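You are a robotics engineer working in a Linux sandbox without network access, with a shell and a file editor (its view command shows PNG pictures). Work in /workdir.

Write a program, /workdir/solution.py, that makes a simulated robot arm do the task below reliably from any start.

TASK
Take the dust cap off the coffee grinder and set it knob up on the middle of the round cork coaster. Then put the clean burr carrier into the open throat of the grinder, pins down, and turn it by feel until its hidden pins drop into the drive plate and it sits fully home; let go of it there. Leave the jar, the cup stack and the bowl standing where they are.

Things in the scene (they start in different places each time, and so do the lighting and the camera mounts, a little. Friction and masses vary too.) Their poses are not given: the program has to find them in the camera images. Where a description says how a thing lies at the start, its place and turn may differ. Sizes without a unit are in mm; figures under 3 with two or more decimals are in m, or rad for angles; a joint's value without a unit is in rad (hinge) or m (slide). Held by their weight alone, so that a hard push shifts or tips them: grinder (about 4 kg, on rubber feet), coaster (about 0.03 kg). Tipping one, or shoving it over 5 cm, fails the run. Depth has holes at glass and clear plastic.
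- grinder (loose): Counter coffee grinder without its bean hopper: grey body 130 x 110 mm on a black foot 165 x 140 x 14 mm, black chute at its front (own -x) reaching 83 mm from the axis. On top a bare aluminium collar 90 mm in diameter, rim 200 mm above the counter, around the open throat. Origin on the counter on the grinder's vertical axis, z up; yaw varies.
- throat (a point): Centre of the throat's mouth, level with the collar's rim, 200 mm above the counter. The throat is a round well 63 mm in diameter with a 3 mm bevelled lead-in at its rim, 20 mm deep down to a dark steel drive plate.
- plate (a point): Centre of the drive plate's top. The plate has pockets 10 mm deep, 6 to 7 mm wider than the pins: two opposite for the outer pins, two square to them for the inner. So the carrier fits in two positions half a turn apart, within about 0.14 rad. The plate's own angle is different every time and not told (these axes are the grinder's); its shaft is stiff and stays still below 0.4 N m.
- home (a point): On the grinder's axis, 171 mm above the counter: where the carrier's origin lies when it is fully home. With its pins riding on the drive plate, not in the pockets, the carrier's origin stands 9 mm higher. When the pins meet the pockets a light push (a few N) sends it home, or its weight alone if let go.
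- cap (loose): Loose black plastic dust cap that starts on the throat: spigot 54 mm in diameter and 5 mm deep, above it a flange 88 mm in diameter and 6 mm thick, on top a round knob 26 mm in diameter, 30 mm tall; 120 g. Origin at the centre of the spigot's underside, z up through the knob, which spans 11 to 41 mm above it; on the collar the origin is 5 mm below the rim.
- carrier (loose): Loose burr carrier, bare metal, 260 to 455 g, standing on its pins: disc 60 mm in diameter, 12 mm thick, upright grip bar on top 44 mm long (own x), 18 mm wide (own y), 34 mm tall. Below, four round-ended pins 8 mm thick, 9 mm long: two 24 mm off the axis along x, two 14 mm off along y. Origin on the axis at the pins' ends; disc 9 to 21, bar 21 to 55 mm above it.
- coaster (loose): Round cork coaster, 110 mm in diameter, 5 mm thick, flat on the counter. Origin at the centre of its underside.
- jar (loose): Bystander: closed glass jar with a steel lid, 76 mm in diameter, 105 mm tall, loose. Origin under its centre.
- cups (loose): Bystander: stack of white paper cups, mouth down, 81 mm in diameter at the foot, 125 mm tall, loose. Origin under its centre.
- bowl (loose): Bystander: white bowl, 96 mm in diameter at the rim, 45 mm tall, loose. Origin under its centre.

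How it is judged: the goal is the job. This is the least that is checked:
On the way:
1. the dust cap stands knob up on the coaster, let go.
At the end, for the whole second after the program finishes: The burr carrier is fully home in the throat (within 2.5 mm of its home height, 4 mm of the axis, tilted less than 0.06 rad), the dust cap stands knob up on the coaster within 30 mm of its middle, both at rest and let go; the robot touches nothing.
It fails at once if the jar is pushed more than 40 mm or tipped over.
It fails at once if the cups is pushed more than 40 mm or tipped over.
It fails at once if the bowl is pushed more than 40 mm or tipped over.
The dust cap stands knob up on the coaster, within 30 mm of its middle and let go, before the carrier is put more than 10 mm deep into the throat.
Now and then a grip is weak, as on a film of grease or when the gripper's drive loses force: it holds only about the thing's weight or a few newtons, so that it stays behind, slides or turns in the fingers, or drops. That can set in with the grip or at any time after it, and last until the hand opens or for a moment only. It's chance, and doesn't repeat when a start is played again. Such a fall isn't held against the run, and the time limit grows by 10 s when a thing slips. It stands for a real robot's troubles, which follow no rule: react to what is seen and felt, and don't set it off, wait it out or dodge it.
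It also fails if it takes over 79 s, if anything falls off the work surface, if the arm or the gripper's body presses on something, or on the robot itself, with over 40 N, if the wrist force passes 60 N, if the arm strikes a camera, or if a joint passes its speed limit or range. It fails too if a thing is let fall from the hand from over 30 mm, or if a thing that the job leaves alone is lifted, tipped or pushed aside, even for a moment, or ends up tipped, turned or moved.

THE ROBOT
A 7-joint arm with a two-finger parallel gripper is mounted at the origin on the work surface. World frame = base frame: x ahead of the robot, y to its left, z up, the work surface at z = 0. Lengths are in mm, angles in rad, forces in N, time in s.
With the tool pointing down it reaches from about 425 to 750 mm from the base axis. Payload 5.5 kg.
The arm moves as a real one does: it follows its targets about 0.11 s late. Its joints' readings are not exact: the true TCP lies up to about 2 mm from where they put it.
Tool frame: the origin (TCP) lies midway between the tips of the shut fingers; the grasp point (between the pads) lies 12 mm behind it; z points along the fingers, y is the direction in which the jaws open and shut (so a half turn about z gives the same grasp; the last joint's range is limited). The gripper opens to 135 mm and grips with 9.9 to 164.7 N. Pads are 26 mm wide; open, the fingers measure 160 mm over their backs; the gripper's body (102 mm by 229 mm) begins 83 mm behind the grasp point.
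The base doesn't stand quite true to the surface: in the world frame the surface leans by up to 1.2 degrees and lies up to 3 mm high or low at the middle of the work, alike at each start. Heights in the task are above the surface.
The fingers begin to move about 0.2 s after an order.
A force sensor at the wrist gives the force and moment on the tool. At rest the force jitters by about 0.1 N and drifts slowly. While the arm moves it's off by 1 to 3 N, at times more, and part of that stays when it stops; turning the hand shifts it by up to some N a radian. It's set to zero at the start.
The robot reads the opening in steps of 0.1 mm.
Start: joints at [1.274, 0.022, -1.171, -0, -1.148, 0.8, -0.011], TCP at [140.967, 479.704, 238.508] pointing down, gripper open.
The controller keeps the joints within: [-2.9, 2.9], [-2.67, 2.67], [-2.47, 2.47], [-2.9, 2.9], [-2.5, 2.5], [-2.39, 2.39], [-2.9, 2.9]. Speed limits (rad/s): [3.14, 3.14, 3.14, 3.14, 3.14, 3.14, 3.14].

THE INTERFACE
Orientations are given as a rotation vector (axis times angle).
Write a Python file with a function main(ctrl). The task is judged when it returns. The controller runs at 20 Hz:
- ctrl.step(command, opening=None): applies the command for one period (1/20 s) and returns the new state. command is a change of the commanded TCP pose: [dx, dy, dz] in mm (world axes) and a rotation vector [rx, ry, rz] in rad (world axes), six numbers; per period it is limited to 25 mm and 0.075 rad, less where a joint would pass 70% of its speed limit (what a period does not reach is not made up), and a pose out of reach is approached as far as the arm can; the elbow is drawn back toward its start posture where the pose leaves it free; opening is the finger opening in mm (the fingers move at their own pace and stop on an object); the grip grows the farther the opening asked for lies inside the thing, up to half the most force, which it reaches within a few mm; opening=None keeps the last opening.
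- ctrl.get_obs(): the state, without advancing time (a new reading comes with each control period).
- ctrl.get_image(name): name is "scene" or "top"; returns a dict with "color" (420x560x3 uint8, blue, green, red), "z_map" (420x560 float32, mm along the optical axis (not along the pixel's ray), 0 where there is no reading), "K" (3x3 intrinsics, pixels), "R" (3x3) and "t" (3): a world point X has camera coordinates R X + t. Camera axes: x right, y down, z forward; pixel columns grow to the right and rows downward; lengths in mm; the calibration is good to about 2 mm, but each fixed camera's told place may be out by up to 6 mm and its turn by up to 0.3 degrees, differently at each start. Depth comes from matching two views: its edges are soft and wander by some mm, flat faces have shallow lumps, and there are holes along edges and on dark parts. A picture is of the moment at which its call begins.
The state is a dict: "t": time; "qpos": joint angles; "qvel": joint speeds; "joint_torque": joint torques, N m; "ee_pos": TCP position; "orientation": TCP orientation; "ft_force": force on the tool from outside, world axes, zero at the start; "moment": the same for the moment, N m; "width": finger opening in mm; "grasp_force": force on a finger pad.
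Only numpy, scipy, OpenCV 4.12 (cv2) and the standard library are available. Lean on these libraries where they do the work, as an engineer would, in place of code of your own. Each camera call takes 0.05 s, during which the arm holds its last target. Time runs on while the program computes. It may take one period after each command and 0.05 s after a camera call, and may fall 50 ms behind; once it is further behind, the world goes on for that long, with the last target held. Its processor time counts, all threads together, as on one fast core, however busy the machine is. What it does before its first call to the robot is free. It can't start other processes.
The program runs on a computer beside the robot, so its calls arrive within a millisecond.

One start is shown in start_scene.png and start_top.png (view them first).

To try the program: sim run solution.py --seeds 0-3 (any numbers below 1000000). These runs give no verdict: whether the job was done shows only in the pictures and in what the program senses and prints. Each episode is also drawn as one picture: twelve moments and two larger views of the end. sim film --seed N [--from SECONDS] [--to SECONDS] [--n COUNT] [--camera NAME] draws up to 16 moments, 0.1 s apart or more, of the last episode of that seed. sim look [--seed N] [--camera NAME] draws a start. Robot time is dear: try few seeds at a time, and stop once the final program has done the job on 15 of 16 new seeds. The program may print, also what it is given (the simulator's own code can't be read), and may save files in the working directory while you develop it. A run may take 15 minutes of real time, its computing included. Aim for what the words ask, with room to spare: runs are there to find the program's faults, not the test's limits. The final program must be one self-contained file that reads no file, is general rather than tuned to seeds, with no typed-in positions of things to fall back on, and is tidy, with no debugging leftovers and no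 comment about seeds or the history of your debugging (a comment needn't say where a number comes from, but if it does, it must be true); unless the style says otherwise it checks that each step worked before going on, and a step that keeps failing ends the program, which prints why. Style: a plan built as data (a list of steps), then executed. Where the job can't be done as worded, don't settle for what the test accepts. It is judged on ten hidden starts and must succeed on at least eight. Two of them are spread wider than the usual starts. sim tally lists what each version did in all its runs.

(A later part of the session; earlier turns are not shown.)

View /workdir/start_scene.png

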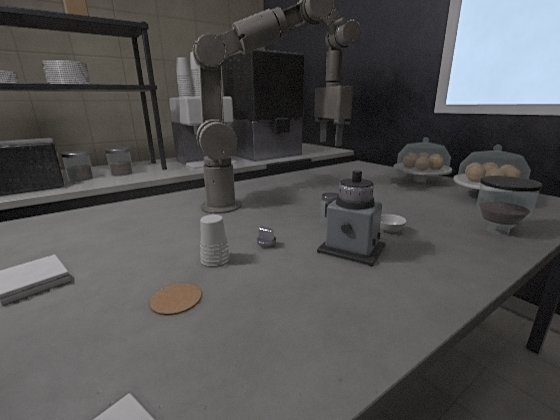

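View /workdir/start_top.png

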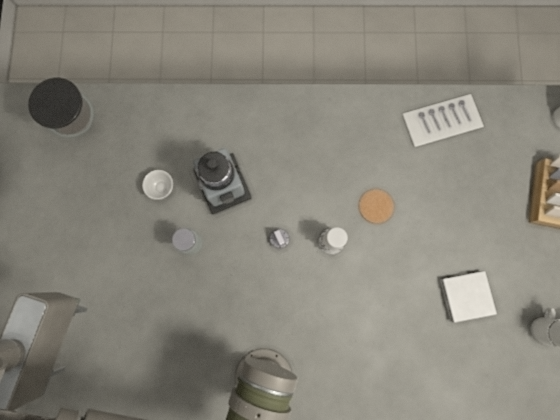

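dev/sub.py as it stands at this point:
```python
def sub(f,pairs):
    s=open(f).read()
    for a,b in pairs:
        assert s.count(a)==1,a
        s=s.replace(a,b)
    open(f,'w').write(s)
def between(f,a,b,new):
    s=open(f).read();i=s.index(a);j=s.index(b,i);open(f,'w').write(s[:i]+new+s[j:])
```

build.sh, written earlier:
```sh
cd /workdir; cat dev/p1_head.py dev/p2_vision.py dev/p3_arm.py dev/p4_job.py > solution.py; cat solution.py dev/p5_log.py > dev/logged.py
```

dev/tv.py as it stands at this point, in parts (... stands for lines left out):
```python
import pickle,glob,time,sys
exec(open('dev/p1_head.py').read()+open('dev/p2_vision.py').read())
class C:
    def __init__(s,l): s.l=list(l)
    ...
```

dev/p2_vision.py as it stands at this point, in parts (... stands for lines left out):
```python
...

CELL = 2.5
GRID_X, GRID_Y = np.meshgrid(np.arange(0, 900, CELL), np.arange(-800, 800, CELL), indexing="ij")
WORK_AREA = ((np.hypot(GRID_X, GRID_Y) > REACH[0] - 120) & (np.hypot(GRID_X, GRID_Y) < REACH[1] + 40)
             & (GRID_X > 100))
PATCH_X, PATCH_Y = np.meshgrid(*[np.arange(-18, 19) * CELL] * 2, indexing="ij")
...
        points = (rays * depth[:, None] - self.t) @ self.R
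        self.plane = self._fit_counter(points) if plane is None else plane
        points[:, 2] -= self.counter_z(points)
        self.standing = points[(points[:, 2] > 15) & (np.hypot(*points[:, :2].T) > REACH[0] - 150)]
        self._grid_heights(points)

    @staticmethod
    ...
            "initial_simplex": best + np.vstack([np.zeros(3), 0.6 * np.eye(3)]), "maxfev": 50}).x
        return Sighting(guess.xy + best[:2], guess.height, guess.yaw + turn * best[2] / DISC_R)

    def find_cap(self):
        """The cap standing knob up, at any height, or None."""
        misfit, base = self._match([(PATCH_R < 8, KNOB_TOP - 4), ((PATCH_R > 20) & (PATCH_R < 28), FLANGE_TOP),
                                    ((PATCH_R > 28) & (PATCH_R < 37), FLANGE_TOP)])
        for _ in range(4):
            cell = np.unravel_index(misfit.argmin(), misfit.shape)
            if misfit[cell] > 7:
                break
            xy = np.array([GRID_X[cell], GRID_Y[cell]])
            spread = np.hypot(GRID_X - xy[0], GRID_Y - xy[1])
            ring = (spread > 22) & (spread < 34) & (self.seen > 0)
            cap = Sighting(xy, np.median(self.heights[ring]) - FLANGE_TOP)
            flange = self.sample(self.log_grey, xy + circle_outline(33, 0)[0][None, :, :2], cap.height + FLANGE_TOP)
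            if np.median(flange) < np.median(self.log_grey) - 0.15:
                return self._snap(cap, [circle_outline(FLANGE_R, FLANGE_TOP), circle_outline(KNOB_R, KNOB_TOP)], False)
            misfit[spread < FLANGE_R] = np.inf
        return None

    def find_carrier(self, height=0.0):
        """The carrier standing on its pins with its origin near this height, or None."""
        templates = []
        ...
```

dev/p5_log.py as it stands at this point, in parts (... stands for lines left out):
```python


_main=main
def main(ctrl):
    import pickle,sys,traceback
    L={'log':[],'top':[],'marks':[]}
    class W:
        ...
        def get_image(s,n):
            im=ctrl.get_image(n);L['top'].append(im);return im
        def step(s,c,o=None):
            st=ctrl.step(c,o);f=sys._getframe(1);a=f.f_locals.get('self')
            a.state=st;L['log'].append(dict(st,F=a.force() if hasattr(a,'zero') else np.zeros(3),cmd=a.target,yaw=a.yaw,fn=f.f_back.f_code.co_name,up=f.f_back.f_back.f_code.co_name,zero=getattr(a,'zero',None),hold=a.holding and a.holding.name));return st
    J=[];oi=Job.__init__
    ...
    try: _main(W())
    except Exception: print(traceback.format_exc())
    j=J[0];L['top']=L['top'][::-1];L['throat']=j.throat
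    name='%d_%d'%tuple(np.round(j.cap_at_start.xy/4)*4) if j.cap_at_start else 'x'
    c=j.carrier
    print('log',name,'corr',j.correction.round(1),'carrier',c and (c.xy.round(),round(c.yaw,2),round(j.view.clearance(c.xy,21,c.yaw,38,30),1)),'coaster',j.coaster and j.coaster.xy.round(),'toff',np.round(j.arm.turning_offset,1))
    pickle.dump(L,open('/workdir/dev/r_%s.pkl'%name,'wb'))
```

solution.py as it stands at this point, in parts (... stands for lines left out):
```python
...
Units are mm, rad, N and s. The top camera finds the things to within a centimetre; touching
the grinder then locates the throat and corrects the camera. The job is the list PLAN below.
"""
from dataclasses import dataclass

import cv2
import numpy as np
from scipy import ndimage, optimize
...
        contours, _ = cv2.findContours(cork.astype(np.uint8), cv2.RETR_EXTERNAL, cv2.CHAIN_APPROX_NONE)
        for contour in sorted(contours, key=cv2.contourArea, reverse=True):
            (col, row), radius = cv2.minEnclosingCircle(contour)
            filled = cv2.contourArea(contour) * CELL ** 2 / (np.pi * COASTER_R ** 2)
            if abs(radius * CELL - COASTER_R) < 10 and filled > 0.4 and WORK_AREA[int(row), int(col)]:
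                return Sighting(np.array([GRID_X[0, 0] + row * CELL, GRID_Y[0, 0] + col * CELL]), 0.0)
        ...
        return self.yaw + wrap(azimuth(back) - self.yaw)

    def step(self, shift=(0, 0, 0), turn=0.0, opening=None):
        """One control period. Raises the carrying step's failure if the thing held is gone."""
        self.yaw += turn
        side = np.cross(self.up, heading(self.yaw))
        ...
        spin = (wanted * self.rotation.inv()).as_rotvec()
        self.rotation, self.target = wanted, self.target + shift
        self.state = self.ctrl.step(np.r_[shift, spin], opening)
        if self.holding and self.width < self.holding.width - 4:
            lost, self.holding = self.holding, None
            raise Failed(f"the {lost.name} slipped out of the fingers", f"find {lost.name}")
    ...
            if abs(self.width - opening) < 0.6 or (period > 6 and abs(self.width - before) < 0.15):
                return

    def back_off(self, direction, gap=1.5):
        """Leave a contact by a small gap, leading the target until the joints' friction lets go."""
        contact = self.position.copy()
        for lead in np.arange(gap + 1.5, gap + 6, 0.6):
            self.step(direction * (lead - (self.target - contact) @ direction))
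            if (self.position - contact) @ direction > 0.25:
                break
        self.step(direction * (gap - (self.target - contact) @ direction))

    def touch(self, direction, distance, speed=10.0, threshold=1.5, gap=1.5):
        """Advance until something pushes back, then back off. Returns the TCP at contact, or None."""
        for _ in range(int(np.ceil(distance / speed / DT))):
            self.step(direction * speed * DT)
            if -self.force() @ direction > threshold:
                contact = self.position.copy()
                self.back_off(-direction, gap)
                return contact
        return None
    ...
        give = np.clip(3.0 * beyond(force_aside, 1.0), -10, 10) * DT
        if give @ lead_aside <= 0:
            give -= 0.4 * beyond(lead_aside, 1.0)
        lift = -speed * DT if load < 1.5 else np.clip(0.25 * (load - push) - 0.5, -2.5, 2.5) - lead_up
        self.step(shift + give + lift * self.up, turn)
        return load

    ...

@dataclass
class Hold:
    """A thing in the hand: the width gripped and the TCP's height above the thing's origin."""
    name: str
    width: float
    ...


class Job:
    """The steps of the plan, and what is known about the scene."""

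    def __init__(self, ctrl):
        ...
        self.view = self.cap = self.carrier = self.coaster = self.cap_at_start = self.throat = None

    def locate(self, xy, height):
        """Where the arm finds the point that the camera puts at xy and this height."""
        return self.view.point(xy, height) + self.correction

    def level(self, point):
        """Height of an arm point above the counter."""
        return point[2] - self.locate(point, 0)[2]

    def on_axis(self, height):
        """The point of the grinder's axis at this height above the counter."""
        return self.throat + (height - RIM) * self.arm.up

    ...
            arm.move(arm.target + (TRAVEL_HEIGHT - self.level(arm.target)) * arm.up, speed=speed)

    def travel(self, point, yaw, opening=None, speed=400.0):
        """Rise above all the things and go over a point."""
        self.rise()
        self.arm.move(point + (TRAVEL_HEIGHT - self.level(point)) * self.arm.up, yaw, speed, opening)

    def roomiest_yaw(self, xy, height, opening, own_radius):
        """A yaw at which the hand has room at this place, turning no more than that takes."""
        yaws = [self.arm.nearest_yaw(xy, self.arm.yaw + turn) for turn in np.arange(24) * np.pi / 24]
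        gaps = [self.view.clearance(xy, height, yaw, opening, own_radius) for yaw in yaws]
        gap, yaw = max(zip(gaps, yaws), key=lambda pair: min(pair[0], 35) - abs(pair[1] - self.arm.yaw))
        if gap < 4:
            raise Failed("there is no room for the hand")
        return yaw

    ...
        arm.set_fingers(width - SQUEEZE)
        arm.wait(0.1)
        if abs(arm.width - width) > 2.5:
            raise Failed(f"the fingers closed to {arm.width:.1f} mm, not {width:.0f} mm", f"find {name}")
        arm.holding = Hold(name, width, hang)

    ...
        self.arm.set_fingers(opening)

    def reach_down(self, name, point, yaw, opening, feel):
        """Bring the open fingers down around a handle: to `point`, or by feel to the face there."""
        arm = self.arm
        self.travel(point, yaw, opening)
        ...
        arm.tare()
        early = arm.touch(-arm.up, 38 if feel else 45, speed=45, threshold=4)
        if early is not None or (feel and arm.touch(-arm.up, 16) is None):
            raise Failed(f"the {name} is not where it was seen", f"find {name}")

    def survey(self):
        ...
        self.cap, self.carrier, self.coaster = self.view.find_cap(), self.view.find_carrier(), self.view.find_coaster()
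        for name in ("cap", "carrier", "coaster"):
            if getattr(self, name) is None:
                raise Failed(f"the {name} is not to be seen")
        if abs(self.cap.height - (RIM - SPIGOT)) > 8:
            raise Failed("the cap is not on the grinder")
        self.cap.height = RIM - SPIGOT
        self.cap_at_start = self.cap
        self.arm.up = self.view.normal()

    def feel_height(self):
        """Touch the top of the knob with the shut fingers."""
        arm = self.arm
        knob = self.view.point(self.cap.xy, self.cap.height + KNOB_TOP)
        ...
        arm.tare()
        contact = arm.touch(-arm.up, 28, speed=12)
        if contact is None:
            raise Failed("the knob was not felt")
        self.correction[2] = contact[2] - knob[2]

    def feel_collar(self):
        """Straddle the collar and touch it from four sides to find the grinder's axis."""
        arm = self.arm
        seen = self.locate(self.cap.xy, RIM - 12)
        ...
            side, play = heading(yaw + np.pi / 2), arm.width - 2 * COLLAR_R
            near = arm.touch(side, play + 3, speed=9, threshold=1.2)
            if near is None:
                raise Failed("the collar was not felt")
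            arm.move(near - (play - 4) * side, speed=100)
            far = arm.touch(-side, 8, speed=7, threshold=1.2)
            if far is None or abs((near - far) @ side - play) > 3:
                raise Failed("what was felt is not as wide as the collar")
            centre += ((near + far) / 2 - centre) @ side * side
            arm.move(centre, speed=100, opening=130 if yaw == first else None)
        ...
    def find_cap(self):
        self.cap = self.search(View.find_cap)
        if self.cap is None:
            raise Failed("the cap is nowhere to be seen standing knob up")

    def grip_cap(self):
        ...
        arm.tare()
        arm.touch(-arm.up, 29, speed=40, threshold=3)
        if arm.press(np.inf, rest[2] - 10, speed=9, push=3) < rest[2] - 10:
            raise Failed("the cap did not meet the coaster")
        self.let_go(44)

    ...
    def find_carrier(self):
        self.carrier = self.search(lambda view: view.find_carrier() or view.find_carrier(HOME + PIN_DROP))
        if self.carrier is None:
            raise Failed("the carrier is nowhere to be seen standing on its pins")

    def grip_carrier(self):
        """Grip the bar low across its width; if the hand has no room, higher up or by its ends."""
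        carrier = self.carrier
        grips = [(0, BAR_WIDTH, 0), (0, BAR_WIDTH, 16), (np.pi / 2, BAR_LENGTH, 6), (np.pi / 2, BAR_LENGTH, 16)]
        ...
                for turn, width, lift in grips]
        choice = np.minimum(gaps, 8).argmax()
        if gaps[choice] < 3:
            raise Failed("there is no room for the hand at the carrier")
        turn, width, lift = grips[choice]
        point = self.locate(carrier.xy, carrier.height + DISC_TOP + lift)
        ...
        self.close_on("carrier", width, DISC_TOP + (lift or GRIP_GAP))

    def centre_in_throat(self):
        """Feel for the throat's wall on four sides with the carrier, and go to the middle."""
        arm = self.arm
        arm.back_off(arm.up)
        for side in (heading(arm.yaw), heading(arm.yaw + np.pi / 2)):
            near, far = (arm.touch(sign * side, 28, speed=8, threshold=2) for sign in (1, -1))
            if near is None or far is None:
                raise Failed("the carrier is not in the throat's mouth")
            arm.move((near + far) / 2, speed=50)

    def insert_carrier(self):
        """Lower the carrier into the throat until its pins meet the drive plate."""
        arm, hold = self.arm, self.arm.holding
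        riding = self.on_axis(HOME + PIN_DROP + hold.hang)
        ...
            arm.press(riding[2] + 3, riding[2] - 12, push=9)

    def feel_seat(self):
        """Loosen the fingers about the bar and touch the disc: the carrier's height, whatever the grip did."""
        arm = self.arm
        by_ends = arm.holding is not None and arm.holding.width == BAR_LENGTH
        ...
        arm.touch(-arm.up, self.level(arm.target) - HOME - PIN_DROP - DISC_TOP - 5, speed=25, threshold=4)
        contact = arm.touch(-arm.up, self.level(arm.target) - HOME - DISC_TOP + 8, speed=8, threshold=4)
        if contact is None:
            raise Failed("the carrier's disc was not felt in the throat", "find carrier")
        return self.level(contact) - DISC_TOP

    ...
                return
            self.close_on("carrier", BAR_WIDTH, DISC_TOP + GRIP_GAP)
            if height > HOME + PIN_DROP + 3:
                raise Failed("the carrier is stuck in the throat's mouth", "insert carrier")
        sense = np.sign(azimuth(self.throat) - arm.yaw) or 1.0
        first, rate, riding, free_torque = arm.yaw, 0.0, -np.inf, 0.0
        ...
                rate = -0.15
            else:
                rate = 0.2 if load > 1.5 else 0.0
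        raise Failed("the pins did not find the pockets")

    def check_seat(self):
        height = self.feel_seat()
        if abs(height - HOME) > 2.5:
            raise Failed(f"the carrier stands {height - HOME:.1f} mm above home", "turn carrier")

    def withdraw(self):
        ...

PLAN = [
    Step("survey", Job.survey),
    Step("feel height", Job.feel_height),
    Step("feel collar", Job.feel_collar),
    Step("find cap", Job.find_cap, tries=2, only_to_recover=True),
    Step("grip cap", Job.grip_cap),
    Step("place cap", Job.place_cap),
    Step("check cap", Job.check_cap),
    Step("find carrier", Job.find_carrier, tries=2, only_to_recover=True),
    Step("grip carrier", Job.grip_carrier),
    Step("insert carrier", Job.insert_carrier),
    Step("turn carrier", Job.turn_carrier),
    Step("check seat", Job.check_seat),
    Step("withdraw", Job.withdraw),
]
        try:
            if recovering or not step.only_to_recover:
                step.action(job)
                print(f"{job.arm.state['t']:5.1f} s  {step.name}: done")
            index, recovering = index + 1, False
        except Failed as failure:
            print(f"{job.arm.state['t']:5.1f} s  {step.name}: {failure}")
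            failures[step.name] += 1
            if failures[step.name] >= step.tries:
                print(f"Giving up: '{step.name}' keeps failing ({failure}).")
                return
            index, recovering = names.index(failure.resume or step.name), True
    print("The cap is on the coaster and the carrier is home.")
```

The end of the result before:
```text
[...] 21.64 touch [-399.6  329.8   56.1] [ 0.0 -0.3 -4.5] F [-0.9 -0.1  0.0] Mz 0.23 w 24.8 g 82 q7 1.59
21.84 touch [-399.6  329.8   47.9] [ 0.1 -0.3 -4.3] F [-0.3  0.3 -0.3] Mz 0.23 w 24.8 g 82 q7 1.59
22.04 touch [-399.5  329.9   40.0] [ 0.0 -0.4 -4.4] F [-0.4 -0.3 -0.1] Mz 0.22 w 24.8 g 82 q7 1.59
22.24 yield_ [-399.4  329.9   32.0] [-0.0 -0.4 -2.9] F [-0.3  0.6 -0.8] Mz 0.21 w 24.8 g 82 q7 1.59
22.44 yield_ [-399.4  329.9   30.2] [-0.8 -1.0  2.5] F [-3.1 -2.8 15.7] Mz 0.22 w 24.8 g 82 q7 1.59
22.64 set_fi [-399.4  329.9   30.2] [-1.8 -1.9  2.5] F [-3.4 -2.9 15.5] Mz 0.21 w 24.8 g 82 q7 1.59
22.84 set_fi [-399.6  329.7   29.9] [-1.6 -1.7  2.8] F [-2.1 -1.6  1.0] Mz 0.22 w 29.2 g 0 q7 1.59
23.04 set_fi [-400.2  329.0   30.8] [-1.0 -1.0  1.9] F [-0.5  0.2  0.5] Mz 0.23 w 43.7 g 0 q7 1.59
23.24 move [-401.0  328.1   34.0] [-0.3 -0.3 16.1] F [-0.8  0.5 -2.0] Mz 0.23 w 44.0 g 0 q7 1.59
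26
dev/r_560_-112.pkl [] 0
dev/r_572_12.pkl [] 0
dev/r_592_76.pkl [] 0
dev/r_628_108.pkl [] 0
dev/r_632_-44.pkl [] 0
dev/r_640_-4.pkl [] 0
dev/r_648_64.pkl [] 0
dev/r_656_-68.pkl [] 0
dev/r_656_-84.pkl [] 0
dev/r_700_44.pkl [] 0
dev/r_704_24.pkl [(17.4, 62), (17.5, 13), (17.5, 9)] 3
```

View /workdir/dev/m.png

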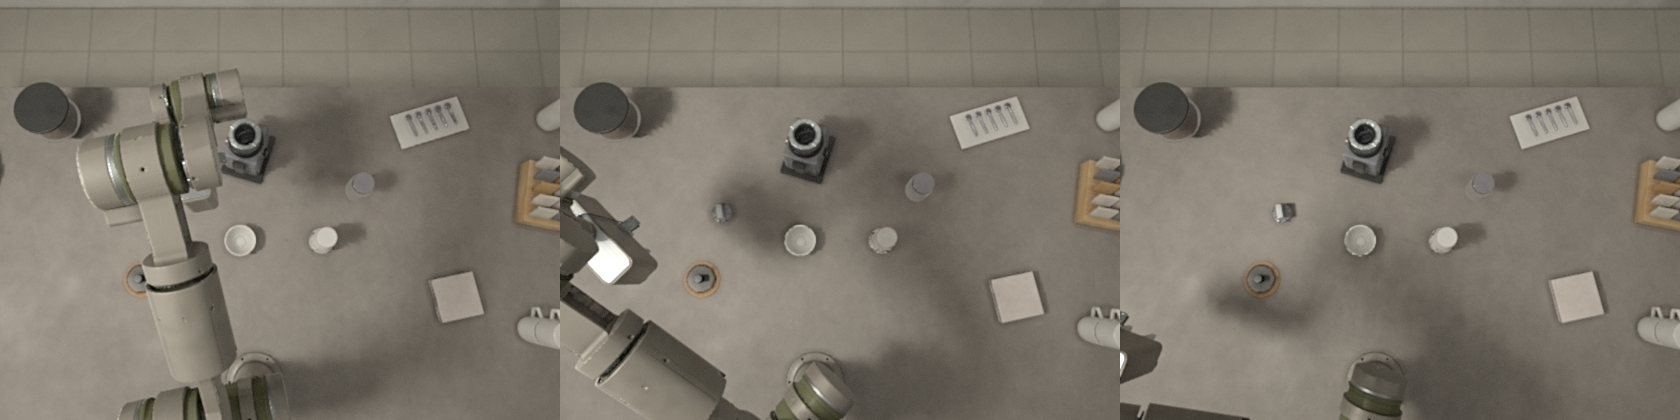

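```bash
cd /workdir; python3 - <<'E'
import sys;sys.path.insert(0,'dev')
from sub import *
between('dev/p2_vision.py','    def find_cap','    def find_carrier','''    def find_cap(self):
        """The cap standing knob up, at any height, or None."""
        misfit, base = self._match([(PATCH_R < 8, KNOB_TOP - 4), ((PATCH_R > 20) & (PATCH_R < 28), FLANGE_TOP),
                                    ((PATCH_R > 28) & (PATCH_R < 37), FLANGE_TOP)])
        cell = np.unravel_index(misfit.argmin(), misfit.shape)
        if misfit[cell] > 6:
            return None
        xy = np.array([GRID_X[cell], GRID_Y[cell]])
        flange = (abs(np.hypot(GRID_X - xy[0], GRID_Y - xy[1]) - 28) < 6) & (self.seen > 0)
        cap = Sighting(xy, np.median(self.heights[flange]) - FLANGE_TOP)
        return self._snap(cap, [circle_outline(FLANGE_R, FLANGE_TOP), circle_outline(KNOB_R, KNOB_TOP)], False)

''')
sub('dev/p2_vision.py',[('REACH[1] + 40','REACH[1] + 70'),
('''        self.standing = points[(points[:, 2] > 15) & (np.hypot(*points[:, :2].T) > REACH[0] - 150)]
''','''        robot = np.zeros(count.shape, np.uint8)
        robot[rows, cols] = points[:, 2] > RIM + KNOB_TOP + 15
        points = points[cv2.dilate(robot, np.ones((7, 7), np.uint8))[rows, cols] == 0]
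        self.standing = points[(points[:, 2] > 15) & (points[:, 2] < RIM + 20)]
''')])
E
cat > dev/marg.py <<'E'
import pickle,glob,time,sys
exec(open('dev/p1_head.py').read()+open('dev/p2_vision.py').read())
class C:
    def __init__(s,l): s.l=list(l)
    def get_image(s,n): return s.l.pop(0)
def top2(m):
    c=np.unravel_index(m.argmin(),m.shape);a=m[c];m=m.copy();m[np.hypot(GRID_X-GRID_X[c],GRID_Y-GRID_Y[c])<50]=np.inf
    d=np.unravel_index(m.argmin(),m.shape)
    return '%.1f@%d,%d / %.1f@%d,%d'%(a,GRID_X[c],GRID_Y[c],m[d],GRID_X[d],GRID_Y[d])
for f in sorted(glob.glob(sys.argv[1])):
    T=pickle.load(open(f,'rb'))['top'][::-1];v0=View(C(T),6)
    for v in [v0]+[View(C(T[i:i+4]),4,v0.plane) for i in range(6,min(len(T),14),4)]:
        m,_=v._match([(PATCH_R < 8, KNOB_TOP - 4), ((PATCH_R > 20) & (PATCH_R < 28), FLANGE_TOP),((PATCH_R > 28) & (PATCH_R < 37), FLANGE_TOP)])
        s=''
        if v is v0:
            M=np.inf
            for yaw in np.arange(12)*np.pi/12:
                along = abs(PATCH_X * np.cos(yaw) + PATCH_Y * np.sin(yaw));across = abs(PATCH_Y * np.cos(yaw) - PATCH_X * np.sin(yaw))
                q,b=v._match([((along < 17) & (across < 5), BAR_TOP - 6), ((across > 15) & (PATCH_R < 26), DISC_TOP),((PATCH_R > 36) & (PATCH_R < 43), 0.0)]);q[abs(b)>12]=np.inf;M=np.minimum(M,q)
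            s='  carrier '+top2(M)
        c=v.find_cap();k=v.find_coaster()
        print(f[6:-4],'cap',top2(m),s,'' if v is v0 or not c else ('h %.1f off %s'%(c.height,k and (c.xy-k.xy).round(1))))
E
python3 dev/marg.py 'dev/r_*.pkl'
```

```text
560_-112 cap 2.1@562,-115 / 6.2@190,562   carrier 3.3@520,-307 / 12.5@395,-275 
560_-112 cap 2.9@485,90 / 5.8@262,-385  h 5.5 off None
572_12 cap 2.7@580,15 / 6.5@262,670   carrier 4.2@640,-280 / 12.6@580,367 
572_12 cap 2.9@550,230 / 5.7@337,-320  h 6.2 off None
592_76 cap 2.3@592,75 / 6.7@250,670   carrier 3.6@395,297 / 11.5@610,410 
592_76 cap 2.3@535,-172 / 6.2@617,355  h 4.7 off None
628_108 cap 2.9@630,105 / 5.2@247,700   carrier 3.7@462,417 / 11.4@420,-277 
628_108 cap 2.4@590,-250 / 5.4@285,500  h 4.8 off None
632_-44 cap 2.5@632,-47 / 7.0@247,672   carrier 4.4@517,212 / 12.2@625,340 
632_-44 cap 2.7@520,-215 / 4.5@500,205  h 5.8 off [2.4 1.2]
640_-4 cap 2.7@640,-5 / 6.0@250,640   carrier 3.3@535,-325 / 12.5@467,287 
640_-4 cap 1.9@435,85 / 4.7@375,-657  h 5.9 off None
648_64 cap 2.6@652,62 / 6.9@187,557   carrier 3.1@622,262 / 12.3@585,-327 
648_64 cap 2.4@405,267 / 5.8@447,-45  h 5.4 off None
656_-68 cap 2.6@655,-67 / 6.3@200,550   carrier 4.3@540,95 / 12.3@470,-182 
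656_-68 cap 3.0@545,-390 / 5.8@255,312  h 5.6 off None
656_-84 cap 3.0@657,-85 / 6.2@242,655   carrier 3.8@620,370 / 11.8@627,-372 
656_-84 cap 2.7@505,-312 / 5.6@287,347  h 3.6 off [ 1.8 -1. ]
700_44 cap 2.8@700,45 / 5.4@250,687   carrier 3.8@420,267 / 11.9@485,-257 
700_44 cap 2.8@555,-415 / 6.3@150,542  h 4.1 off None
704_24 cap 2.8@707,22 / 4.9@237,762   carrier 4.1@517,297 / 12.7@462,57 
704_24 cap 3.8@310,352 / 5.5@472,435  h 5.7 off None
704_24 cap 2.5@310,357 / 6.6@295,672  h 4.9 off None
```

```bash
cd /workdir; python3 - <<'E'
import sys;sys.path.insert(0,'dev')
from sub import *
between('dev/p2_vision.py','    def find_cap','    def find_carrier','''    def find_cap(self):
        """The cap standing knob up, at any height, or None."""
        misfit, _ = self._match([(PATCH_R < 8, KNOB_TOP - 4), ((PATCH_R > 20) & (PATCH_R < 28), FLANGE_TOP),
                                 ((PATCH_R > 28) & (PATCH_R < 37), FLANGE_TOP)])
        while misfit.min() < 5:
            cell = np.unravel_index(misfit.argmin(), misfit.shape)
            xy = np.array([GRID_X[cell], GRID_Y[cell]])
            radius = np.hypot(GRID_X - xy[0], GRID_Y - xy[1])
            flange, around = (self.heights[(abs(radius - ring) < 6) & (self.seen > 0)] for ring in (28, 57))
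            low, middle, high = np.percentile(flange, [10, 50, 90])
            if high - low < 12 and around.size and np.median(around) < middle - 5:
                outlines = [circle_outline(FLANGE_R, FLANGE_TOP), circle_outline(KNOB_R, KNOB_TOP)]
                return self._snap(Sighting(xy, middle - FLANGE_TOP), outlines, False)
            misfit[radius < FLANGE_R] = np.inf
        return None

''')
sub('dev/p2_vision.py',[('cv2.contourArea(contour) * CELL','cv2.contourArea(cv2.convexHull(contour)) * CELL')])
sub('dev/p3_arm.py',[('self.holding.width - 4','self.holding.width - 6'),('threshold=1.5, gap=1.5):','threshold=2.5):'),('self.back_off(-direction, gap)','self.back_off(-direction)'),
('def back_off(self, direction, gap=1.5):','def back_off(self, direction):'),
('np.arange(gap + 1.5, gap + 6, 0.6)','np.arange(3.0, 7.5, 0.6)'),('direction * (gap - ','direction * (TOUCH_GAP - '),
('''Raises the carrying step's failure if the thing held is gone.''','Fails if the thing held is gone.')])
sub('dev/p1_head.py',[('UP = np','TOUCH_GAP = 1.5\nUP = np')])
E
cat > dev/p4_job.py <<'E'
# ---------------------------------------------------------------------------------- the job

TRAVEL_HEIGHT = 262.0
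RIDING = HOME + PIN_DROP
SQUEEZE = 8.0
FIRM_GRIP = 30.0
LOOSE_OPENING = BAR_WIDTH + 6
SEARCH_TURN = np.pi + 0.5


@dataclass
class Hold:
    """A thing in the hand: the width gripped and the TCP's height above the thing's origin."""
    name: str
    width: float
    hang: float


class Job:
    """The steps of the plan, and what is known about the scene."""

    def __init__(self, ctrl):
        self.ctrl = ctrl
        self.arm = Arm(ctrl)
        self.correction = np.zeros(3)
        self.view = self.latest_view = None
        self.cap = self.carrier = self.coaster = self.throat = None

    # Places and moves shared by the steps.

    def locate(self, xy, height):
        """Where the arm finds the point that the camera puts at xy and this height."""
        return self.view.point(xy, height) + self.correction

    def level(self, point):
        """Height of an arm point above the counter."""
        return point[2] - self.locate(point, 0)[2]

    def on_axis(self, height):
        """The point of the grinder's axis at this height above the counter."""
        return self.throat + (height - RIM) * self.arm.up

    def rise(self, speed=300.0):
        climb = TRAVEL_HEIGHT - self.level(self.arm.target)
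        if climb > 5:
            self.arm.move(self.arm.target + climb * self.arm.up, speed=speed)

    def travel(self, point, yaw, opening=None, speed=400.0):
        """Rise above all the things and go over a point."""
        self.rise()
        self.arm.move(point + (TRAVEL_HEIGHT - self.level(point)) * self.arm.up, yaw, speed, opening)

    def swing_to(self, angle):
        """Swing the arm about its base to an azimuth, above all the things."""
        self.travel(self.locate(550 * heading(angle), 0), self.arm.yaw + angle - azimuth(self.arm.target))

    def search(self, finder, near, toward):
        """Look for a thing near a point, with the arm out of the way: close to azimuth `toward` if that will do."""
        side, spread = np.sign(azimuth(near)) or 1.0, abs(azimuth(near))
        clear = [min(side * toward, spread - 0.75, -0.1)]
        if spread < 0.7:
            clear.append(max(side * toward, spread + 0.65))
        for angle in (min(clear, key=lambda a: abs(side * a - toward)), -1.2, 1.4):
            self.swing_to(side * angle)
            view = View(self.ctrl, 5, self.view.plane)
            found = finder(view)
            if found:
                return found, view
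        return None, self.latest_view

    def roomiest_yaw(self, view, xy, height, opening, own_radius):
        """A yaw at which the hand has room at this place, turning no more than that takes."""
        yaws = [self.arm.nearest_yaw(xy, self.arm.yaw + turn) for turn in np.arange(24) * np.pi / 24]
        gaps = [view.clearance(xy, height, yaw, opening, own_radius) for yaw in yaws]
        gap, yaw = max(zip(gaps, yaws), key=lambda pair: min(pair[0], 35) - abs(pair[1] - self.arm.yaw))
        if gap < 3:
            raise Failed("there is no room for the hand")
        return yaw

    def reach_down(self, name, point, yaw, opening, feel):
        """Bring the open fingers down around a handle: to `point`, or by feel to the face there."""
        arm = self.arm
        self.travel(point, yaw, opening)
        arm.move(point + 45 * arm.up)
        arm.settle()
        arm.tare()
        early = arm.touch(-arm.up, 36 if feel else 45, speed=45, threshold=5)
        if early is not None or (feel and arm.touch(-arm.up, 20) is None):
            raise Failed(f"the {name} is not where it was seen", f"find {name}")

    def close_on(self, name, width, hang):
        """Grip, and grip afresh if the pads feel little force."""
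        arm = self.arm
        for attempt in range(3):
            if attempt:
                arm.set_fingers(width + 5)
            arm.set_fingers(width - SQUEEZE)
            arm.wait(0.1)
            if abs(arm.width - width) > 2.5:
                raise Failed(f"the fingers closed to {arm.width:.1f} mm, not {width:.0f} mm", f"find {name}")
            if arm.state["grasp_force"] > FIRM_GRIP:
                arm.holding = Hold(name, width, hang)
                return
        raise Failed(f"the grip on the {name} stays weak", f"find {name}")

    def let_go(self, opening):
        self.arm.holding = None
        self.arm.set_fingers(opening)

    # Finding the things and the grinder's axis.

    def survey(self):
        if self.view:
            self.swing_to(1.6)
        view = self.view = self.latest_view = View(self.ctrl, 6)
        self.arm.up = view.normal()
        self.cap, self.carrier, self.coaster = view.find_cap(), view.find_carrier(), view.find_coaster()
        for name in ("cap", "carrier", "coaster"):
            if getattr(self, name) is None:
                raise Failed(f"the {name} is not to be seen")
        if abs(self.cap.height - (RIM - SPIGOT)) > 8:
            raise Failed("the cap is not on the grinder")

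    def feel_height(self):
        """Touch the top of the knob with the shut fingers."""
        arm = self.arm
        knob = self.view.point(self.cap.xy, RIM - SPIGOT + KNOB_TOP)
        self.travel(knob, azimuth(knob) + 0.8, opening=0)
        arm.move(knob + 18 * arm.up)
        arm.settle()
        arm.tare()
        contact = arm.touch(-arm.up, 36, speed=12)
        if contact is None:
            raise Failed("the knob was not felt")
        self.correction[2] = contact[2] - knob[2]

    def feel_collar(self):
        """Straddle the collar and touch it from four sides to find the grinder's axis."""
        arm = self.arm
        seen = self.locate(self.cap.xy, RIM - 12)
        centre, first = seen.copy(), azimuth(seen) + 0.8
        arm.set_fingers(132)
        arm.move(centre, first, speed=120)
        for yaw in (first, first - np.pi / 2):
            arm.move(centre, yaw)
            arm.set_fingers(120)
            arm.tare()
            side, play = heading(yaw + np.pi / 2), arm.width - 2 * COLLAR_R
            near = arm.touch(side, play + 3, speed=9, threshold=1.4)
            if near is None:
                raise Failed("the collar was not felt")
            arm.move(near - (play - 5) * side, speed=100)
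            arm.wait(0.15)
            far = arm.touch(-side, 11, speed=7, threshold=1.4)
            if far is None or abs((near - far) @ side - play) > 3:
                raise Failed("what was felt is not as wide as the collar")
            centre += ((near + far) / 2 - centre) @ side * side
            arm.move(centre, speed=100, opening=132 if yaw == first else None)
        self.correction += centre - seen
        self.throat = centre + 12 * arm.up

    # The cap.

    def grip_cap(self):
        """Take the knob from between the fingers that straddle the collar."""
        hang = FLANGE_TOP + 4
        self.arm.move(self.on_axis(RIM - SPIGOT + hang), speed=150)
        self.close_on("cap", 2 * KNOB_R, hang)

    def place_cap(self):
        arm = self.arm
        height = COASTER_TOP + arm.holding.hang
        rest = self.locate(self.coaster.xy, height)
        yaw = self.roomiest_yaw(self.view, self.coaster.xy, height, 44, COASTER_R)
        self.rise(speed=200)
        self.travel(rest, yaw, speed=300)
        arm.move(rest + 36 * arm.up)
        arm.settle()
        arm.tare()
        arm.touch(-arm.up, 27, speed=35, threshold=3)
        if arm.press(np.inf, rest[2] - 10, speed=9, push=3) < rest[2] - 10:
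            raise Failed("the cap did not meet the coaster")
        self.let_go(44)

    def look_for_cap(self, toward):
        self.cap, view = self.search(View.find_cap, self.arm.target, toward)
        if self.cap is None:
            raise Failed("the cap is nowhere to be seen standing knob up")
        self.coaster = view.find_coaster() or self.coaster
        return view

    def check_cap(self):
        view = self.look_for_cap(azimuth(self.carrier.xy))
        if np.linalg.norm(self.cap.xy - self.coaster.xy) > 15 or self.cap.height > COASTER_TOP + 8:
            self.latest_view = view
            raise Failed("the cap is not on the middle of the coaster", "regrip cap")

    def find_cap(self):
        self.let_go(self.arm.width + 6)
        self.latest_view = self.look_for_cap(azimuth(self.arm.target))

    def regrip_cap(self):
        height = self.cap.height + FLANGE_TOP
        yaw = self.roomiest_yaw(self.latest_view, self.cap.xy, height, 50, FLANGE_R)
        self.reach_down("cap", self.locate(self.cap.xy, height), yaw, 50, feel=True)
        self.close_on("cap", 2 * KNOB_R, FLANGE_TOP + TOUCH_GAP)
        self.latest_view = self.view

    # The carrier.

    def grip_carrier(self):
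        """Grip the bar low across its width; if the hand has no room, higher up or by its ends."""
        carrier = self.carrier
        grips = [(0, BAR_WIDTH, 0), (0, BAR_WIDTH, 16), (np.pi / 2, BAR_LENGTH, 6), (np.pi / 2, BAR_LENGTH, 16)]
        gaps = [self.latest_view.clearance(carrier.xy, DISC_TOP + lift, carrier.yaw + turn, width + 20, DISC_R)
                for turn, width, lift in grips]
        choice = np.minimum(gaps, 8).argmax()
        if gaps[choice] < 3:
            raise Failed("there is no room for the hand at the carrier")
        turn, width, lift = grips[choice]
        point = self.locate(carrier.xy, DISC_TOP + lift)
        self.reach_down("carrier", point, self.arm.nearest_yaw(point, carrier.yaw + turn), width + 20, feel=not lift)
        self.close_on("carrier", width, DISC_TOP + (lift or TOUCH_GAP))

    def find_carrier(self):
        self.let_go(self.arm.width + 6)
        self.carrier, self.latest_view = self.search(
            lambda view: view.find_carrier() or view.find_carrier(RIDING) or view.find_carrier(HOME),
            self.arm.target, azimuth(self.arm.target))
        if self.carrier is None:
            raise Failed("the carrier is nowhere to be seen standing on its pins")
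        return "regrip in throat" if self.carrier.height else None

    def regrip_in_throat(self):
        """Take the bar of a carrier that fell into the throat, with the fingertips above the rim."""
        point = self.on_axis(RIDING + DISC_TOP + 10)
        self.reach_down("carrier", point, self.arm.nearest_yaw(point, self.carrier.yaw), 40, feel=False)
        self.close_on("carrier", BAR_WIDTH, DISC_TOP + 10)

    def centre_in_throat(self):
        """Feel for the throat's wall on four sides with the carrier, and go to the middle."""
        arm = self.arm
        arm.back_off(arm.up)
        for side in (heading(arm.yaw), heading(arm.yaw + np.pi / 2)):
            near, far = (arm.touch(sign * side, 30, speed=8, threshold=2) for sign in (1, -1))
            if near is None or far is None:
                raise Failed("the carrier is not in the throat's mouth")
            arm.move((near + far) / 2, speed=50)

    def insert_carrier(self):
        """Lower the carrier into the throat until its pins meet the drive plate."""
        arm = self.arm
        riding = self.on_axis(RIDING + arm.holding.hang)
        starts = azimuth(riding) + np.array([-1, 1]) * SEARCH_TURN / 2
        self.rise(speed=250)
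        self.travel(riding, starts[abs(starts - arm.yaw).argmin()], speed=300)
        arm.settle()
        arm.tare()
        arm.touch(-arm.up, arm.target[2] - riding[2] - 18, speed=35, threshold=3)
        if arm.press(riding[2] + 3, riding[2] - 12, push=9) > riding[2] + 3:
            self.centre_in_throat()
            arm.press(riding[2] + 3, riding[2] - 12, push=9)

    def feel_seat(self):
        """Loosen the fingers about the bar and touch the disc: the carrier's height, whatever the grip did."""
        arm = self.arm
        arm.back_off(arm.up)
        if arm.holding and arm.holding.width == BAR_LENGTH:
            self.let_go(75)
            above_rim = max(self.level(arm.target), RIDING + DISC_TOP + 8)
            arm.move(self.on_axis(above_rim))
            arm.move(self.on_axis(above_rim), arm.nearest_yaw(self.throat, arm.yaw + np.pi / 2))
            self.close_on("carrier", BAR_WIDTH, above_rim - RIDING)
        self.let_go(LOOSE_OPENING)
        arm.move(self.on_axis(self.level(arm.target) + 1))
        arm.tare()
        contact = arm.touch(-arm.up, self.level(arm.target) - RIDING - DISC_TOP - 5, speed=25, threshold=4)
        if contact is None:
            contact = arm.touch(-arm.up, self.level(arm.target) - HOME - DISC_TOP + 8, speed=8, threshold=4)
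        if contact is None:
            raise Failed("the carrier's disc was not felt in the throat", "find carrier")
        return self.level(contact) - DISC_TOP

    def turn_carrier(self):
        """Make sure of a low grip on a carrier that rides on the plate, then turn it home."""
        arm, hold = self.arm, self.arm.holding
        gripped_low = hold and hold.width == BAR_WIDTH and hold.hang == DISC_TOP + TOUCH_GAP
        if not gripped_low or self.level(arm.position) - hold.hang > RIDING + 3:
            height = self.feel_seat()
            if height < HOME + 2:
                return
            self.close_on("carrier", BAR_WIDTH, DISC_TOP + TOUCH_GAP)
            if height > RIDING + 3:
                raise Failed("the carrier is stuck in the throat's mouth", "insert carrier")
        self.turn_until_drop()
        arm.press(np.inf, self.on_axis(HOME + DISC_TOP - 4)[2], speed=7, push=4)

    def turn_until_drop(self):
        """Turn about the throat's axis while the pins bear on the plate; ease up once they start to drop."""
        arm = self.arm
        sense = np.sign(azimuth(self.throat) - arm.yaw) or 1.0
        first, rate, riding, free_torque = arm.yaw, 0.0, None, 0.0
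        for _ in range(300):
            height = self.level(arm.position) - arm.holding.hang
            if height < HOME + 4.5:
                return
            if abs(arm.yaw - first) > SEARCH_TURN or sense * (arm.yaw - azimuth(self.throat)) > WRIST_RANGE:
                break
            along_bar = heading(arm.yaw)
            off_axis = (arm.position - self.on_axis(self.level(arm.position))) @ along_bar * along_bar
            turn = sense * rate * DT
            bearing = arm.yield_step(9.0, 6.0, turn * np.cross(arm.up, off_axis), turn) > CONTACT_LOAD
            torque = -sense * arm.state["moment"] @ arm.up
            if riding is None and bearing:
                riding = self.level(arm.position) - arm.holding.hang
            if riding is None or height > riding - 1.5:
                free_torque += 0.3 * (torque - free_torque)
                rate = min(rate + 0.15, 0.65) if bearing else 0.0
            elif torque > free_torque + 0.2:
                rate = -0.15
            else:
                rate = 0.3 if bearing else 0.0
        raise Failed("the pins did not find the pockets")

    def check_seat(self):
        height = self.feel_seat()
        if abs(height - HOME) > 2:
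            raise Failed(f"the carrier stands {height - HOME:.1f} mm above home", "turn carrier")

    def withdraw(self):
        self.arm.move(self.on_axis(TRAVEL_HEIGHT + 10), speed=150)
        self.arm.settle()


# ---------------------------------------------------------------------------------- the plan

@dataclass
class Step:
    """An action, the step that follows it (unless the action names another), and its allowed failures."""
    name: str
    action: Callable
    then: Optional[str]
    tries: int = 3


PLAN = [
    Step("survey", Job.survey, then="feel height"),
    Step("feel height", Job.feel_height, then="feel collar"),
    Step("feel collar", Job.feel_collar, then="grip cap"),
    Step("grip cap", Job.grip_cap, then="place cap"),
    Step("place cap", Job.place_cap, then="check cap"),
    Step("check cap", Job.check_cap, then="grip carrier"),
    Step("grip carrier", Job.grip_carrier, then="insert carrier"),
    Step("insert carrier", Job.insert_carrier, then="turn carrier"),
    Step("turn carrier", Job.turn_carrier, then="check seat"),
    Step("check seat", Job.check_seat, then="withdraw"),
    Step("withdraw", Job.withdraw, then=None),
    # Reached only when a step above fails.
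    Step("find cap", Job.find_cap, then="regrip cap", tries=2),
    Step("regrip cap", Job.regrip_cap, then="place cap"),
    Step("find carrier", Job.find_carrier, then="grip carrier", tries=2),
    Step("regrip in throat", Job.regrip_in_throat, then="turn carrier"),
]


def main(ctrl):
    job = Job(ctrl)
    steps = {step.name: step for step in PLAN}
    failures = dict.fromkeys(steps, 0)
    name = PLAN[0].name
    while name:
        step = steps[name]
        try:
            name = step.action(job) or step.then
            print(f"{job.arm.state['t']:5.1f} s  {step.name}: done")
        except Failed as failure:
            print(f"{job.arm.state['t']:5.1f} s  {step.name}: {failure}")
            failures[step.name] += 1
            if failures[step.name] >= step.tries:
                print(f"Giving up: '{step.name}' keeps failing ({failure}).")
                return
            name = failure.resume or step.name
    print("The cap is on the coaster and the carrier is home.")
E
python3 - <<'E'
import sys;sys.path.insert(0,'dev')
from sub import *
sub('dev/p1_head.py',[('import dataclass\n','import dataclass\nfrom typing import Callable, Optional\n'),('TOUCH_GAP = 1.5','TOUCH_GAP, CONTACT_LOAD = 1.5, 1.5')])
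sub('dev/p3_arm.py',[('        lift = -speed * DT if load < 1.5 else np.clip(0.25 * (load - push) - 0.5, -2.5, 2.5) - lead_up\n','''        if load < CONTACT_LOAD:
            lift = -speed * DT
        else:
            lift = np.clip(0.25 * (load - push) - 0.5, -2.5, 2.5) - lead_up
''')])
sub('dev/p5_log.py',[("'%d_%d'%tuple(np.round(j.cap_at_start.xy/4)*4) if j.cap_at_start else 'x'","'%d_%d'%tuple(np.round((j.throat-j.correction)[:2]/4)*4) if j.throat is not None else 'x'"),
("            st=ctrl.step(c,o);","            o=inject(J[0],o);st=ctrl.step(c,o);"),("_main=main\n","_main=main\ndef inject(j,o): return o\n"),
("c=j.carrier\n","c=j.carrier\n    print('weak',[(round(l['t'],1),round(l['grasp_force'])) for l in L['log'] if l['hold'] and l['grasp_force']<60][:4])\n")])
E
python3 dev/marg.py 'dev/r_*.pkl' | grep ' h '
sh dev/build.sh
cat > dev/f.sh <<'E'
grep -v -e 'survey: done' -e 'feel height: done' -e ' grip cap: done' -e 'withdraw: done' -e printed -e 'weak \[\]' -e 'feel collar: done' -e 'check seat: done' | sed 's/(forces.*limit)//; s/np.float64//g; s/array//g'
E
# fault injection, dev only: fingers spring open at a chosen moment
mk(){ cat solution.py dev/p5_log.py > dev/$1.py; cat >> dev/$1.py <<E
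FAULTS=$2
ST={'n':0,'w':0}
def inject(j,o):
    a=j.arm
    if ST['n']>0:
        ST['n']-=1
        return ST['w']+6 if ST['n'] else ST['w']-SQUEEZE
    if a.holding and FAULTS and a.holding.name==FAULTS[0][0] and FAULTS[0][1](j.level(a.position),np.linalg.norm((a.position-j.throat)[:2]),a):
        FAULTS.pop(0);ST.update(n=9,w=a.holding.width);print('   INJECT',round(a.state['t'],1));return ST['w']+6
    return o
E
}
mk injA "[('cap',lambda h,d,a:True),('carrier',lambda h,d,a:d<3 and h<245)]"
mk injB "[('cap',lambda h,d,a:d>130),('carrier',lambda h,d,a:h>40)]"
sim run dev/injA.py --seeds 5 | sh dev/f.sh; sim run dev/injB.py --seeds 7 | sh dev/f.sh
```

```text
560_-112 cap 2.9@485,90 / 5.8@262,-385  h 5.5 off [0.6 4.3]
572_12 cap 2.9@550,230 / 5.7@337,-320  h 6.2 off None
592_76 cap 2.3@535,-172 / 6.2@617,355  h 4.7 off None
628_108 cap 2.4@590,-250 / 5.4@285,500  h 4.8 off None
632_-44 cap 2.7@520,-215 / 4.5@500,205  h 5.8 off [2.4 1.2]
640_-4 cap 1.9@435,85 / 4.7@375,-657  h 5.9 off [-1.   4.1]
648_64 cap 2.4@405,267 / 5.8@447,-45  h 5.4 off None
656_-68 cap 3.0@545,-390 / 5.8@255,312  h 5.6 off [-1.8  4.6]
656_-84 cap 2.7@505,-312 / 5.6@287,347  h 3.6 off [ 1.8 -1. ]
700_44 cap 2.8@555,-415 / 6.3@150,542  h 4.1 off [-2.2  7.1]
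704_24 cap 3.8@310,352 / 5.5@472,435  h 5.7 off None
704_24 cap 2.5@310,357 / 6.6@295,672  h 4.9 off [ 5.6 -0.7]
seed 5: stopped at 0.00 s: the program stopped with an error, or used up its computing time (0.0 s)
  peaks : {'wrist_N': 0.0, 'joint_speed': 0.0}
    Traceback (most recent call last):
      File "/workdir/dev/injA.py", line 810, in main
        j=J[0];L['top']=L['top'][::-1];L['throat']=j.throat
                                                   ^^^^^^^^
    AttributeError: 'Job' object has no attribute 'throat'
    Traceback (most recent call last):
      File "/workdir/dev/injA.py", line 808, in main
        try: _main(W())
             ~~~~~^^^^^
      File "/workdir/dev/injA.py", line 770, in main
        job = Job(ctrl)
      File "/workdir/dev/injA.py", line 802, in ni
        def ni(s,c): J.append(s);oi(s,c)
                                 ~~^^^^^
      File "/workdir/dev/injA.py", line 427, in __init__
        self.arm = Arm(ctrl)
                   ~~~^^^^^^
      File "/workdir/dev/injA.py", line 264, in __init__
        self.tare()
        ~~~~~~~~~^^
      File "/workdir/dev/injA.py", line 306, in tare
        self.step()
        ~~~~~~~~~^^
      File "/workdir/dev/injA.py", line 293, in step
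        self.state = self.ctrl.step(np.r_[shift, spin], opening)
                     ~~~~~~~~~~~~~~^^^^^^^^^^^^^^^^^^^^^^^^^^^^^
      File "/workdir/dev/injA.py", line 799, in step
        o=inject(J[0],o);st=ctrl.step(c,o);f=sys._getframe(1);a=f.f_locals.get('self')
      File "/workdir/dev/injA.py", line 819, in inject
        a=j.arm
          ^^^^^
    AttributeError: 'Job' object has no attribute 'arm'
1 run
seed 7: stopped at 0.00 s: the program stopped with an error, or used up its computing time (0.0 s)
  peaks : {'wrist_N': 0.0, 'joint_speed': 0.0}
    Traceback (most recent call last):
      File "/workdir/dev/injB.py", line 810, in main
        j=J[0];L['top']=L['top'][::-1];L['throat']=j.throat
                                                   ^^^^^^^^
    AttributeError: 'Job' object has no attribute 'throat'
    Traceback (most recent call last):
      File "/workdir/dev/injB.py", line 808, in main
        try: _main(W())
             ~~~~~^^^^^
      File "/workdir/dev/injB.py", line 770, in main
        job = Job(ctrl)
      File "/workdir/dev/injB.py", line 802, in ni
        def ni(s,c): J.append(s);oi(s,c)
                                 ~~^^^^^
      File "/workdir/dev/injB.py", line 427, in __init__
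        self.arm = Arm(ctrl)
                   ~~~^^^^^^
      File "/workdir/dev/injB.py", line 264, in __init__
        self.tare()
        ~~~~~~~~~^^
      File "/workdir/dev/injB.py", line 306, in tare
        self.step()
        ~~~~~~~~~^^
      File "/workdir/dev/injB.py", line 293, in step
        self.state = self.ctrl.step(np.r_[shift, spin], opening)
                     ~~~~~~~~~~~~~~^^^^^^^^^^^^^^^^^^^^^^^^^^^^^
      File "/workdir/dev/injB.py", line 799, in step
        o=inject(J[0],o);st=ctrl.step(c,o);f=sys._getframe(1);a=f.f_locals.get('self')
      File "/workdir/dev/injB.py", line 819, in inject
        a=j.arm
          ^^^^^
    AttributeError: 'Job' object has no attribute 'arm'
1 run
```

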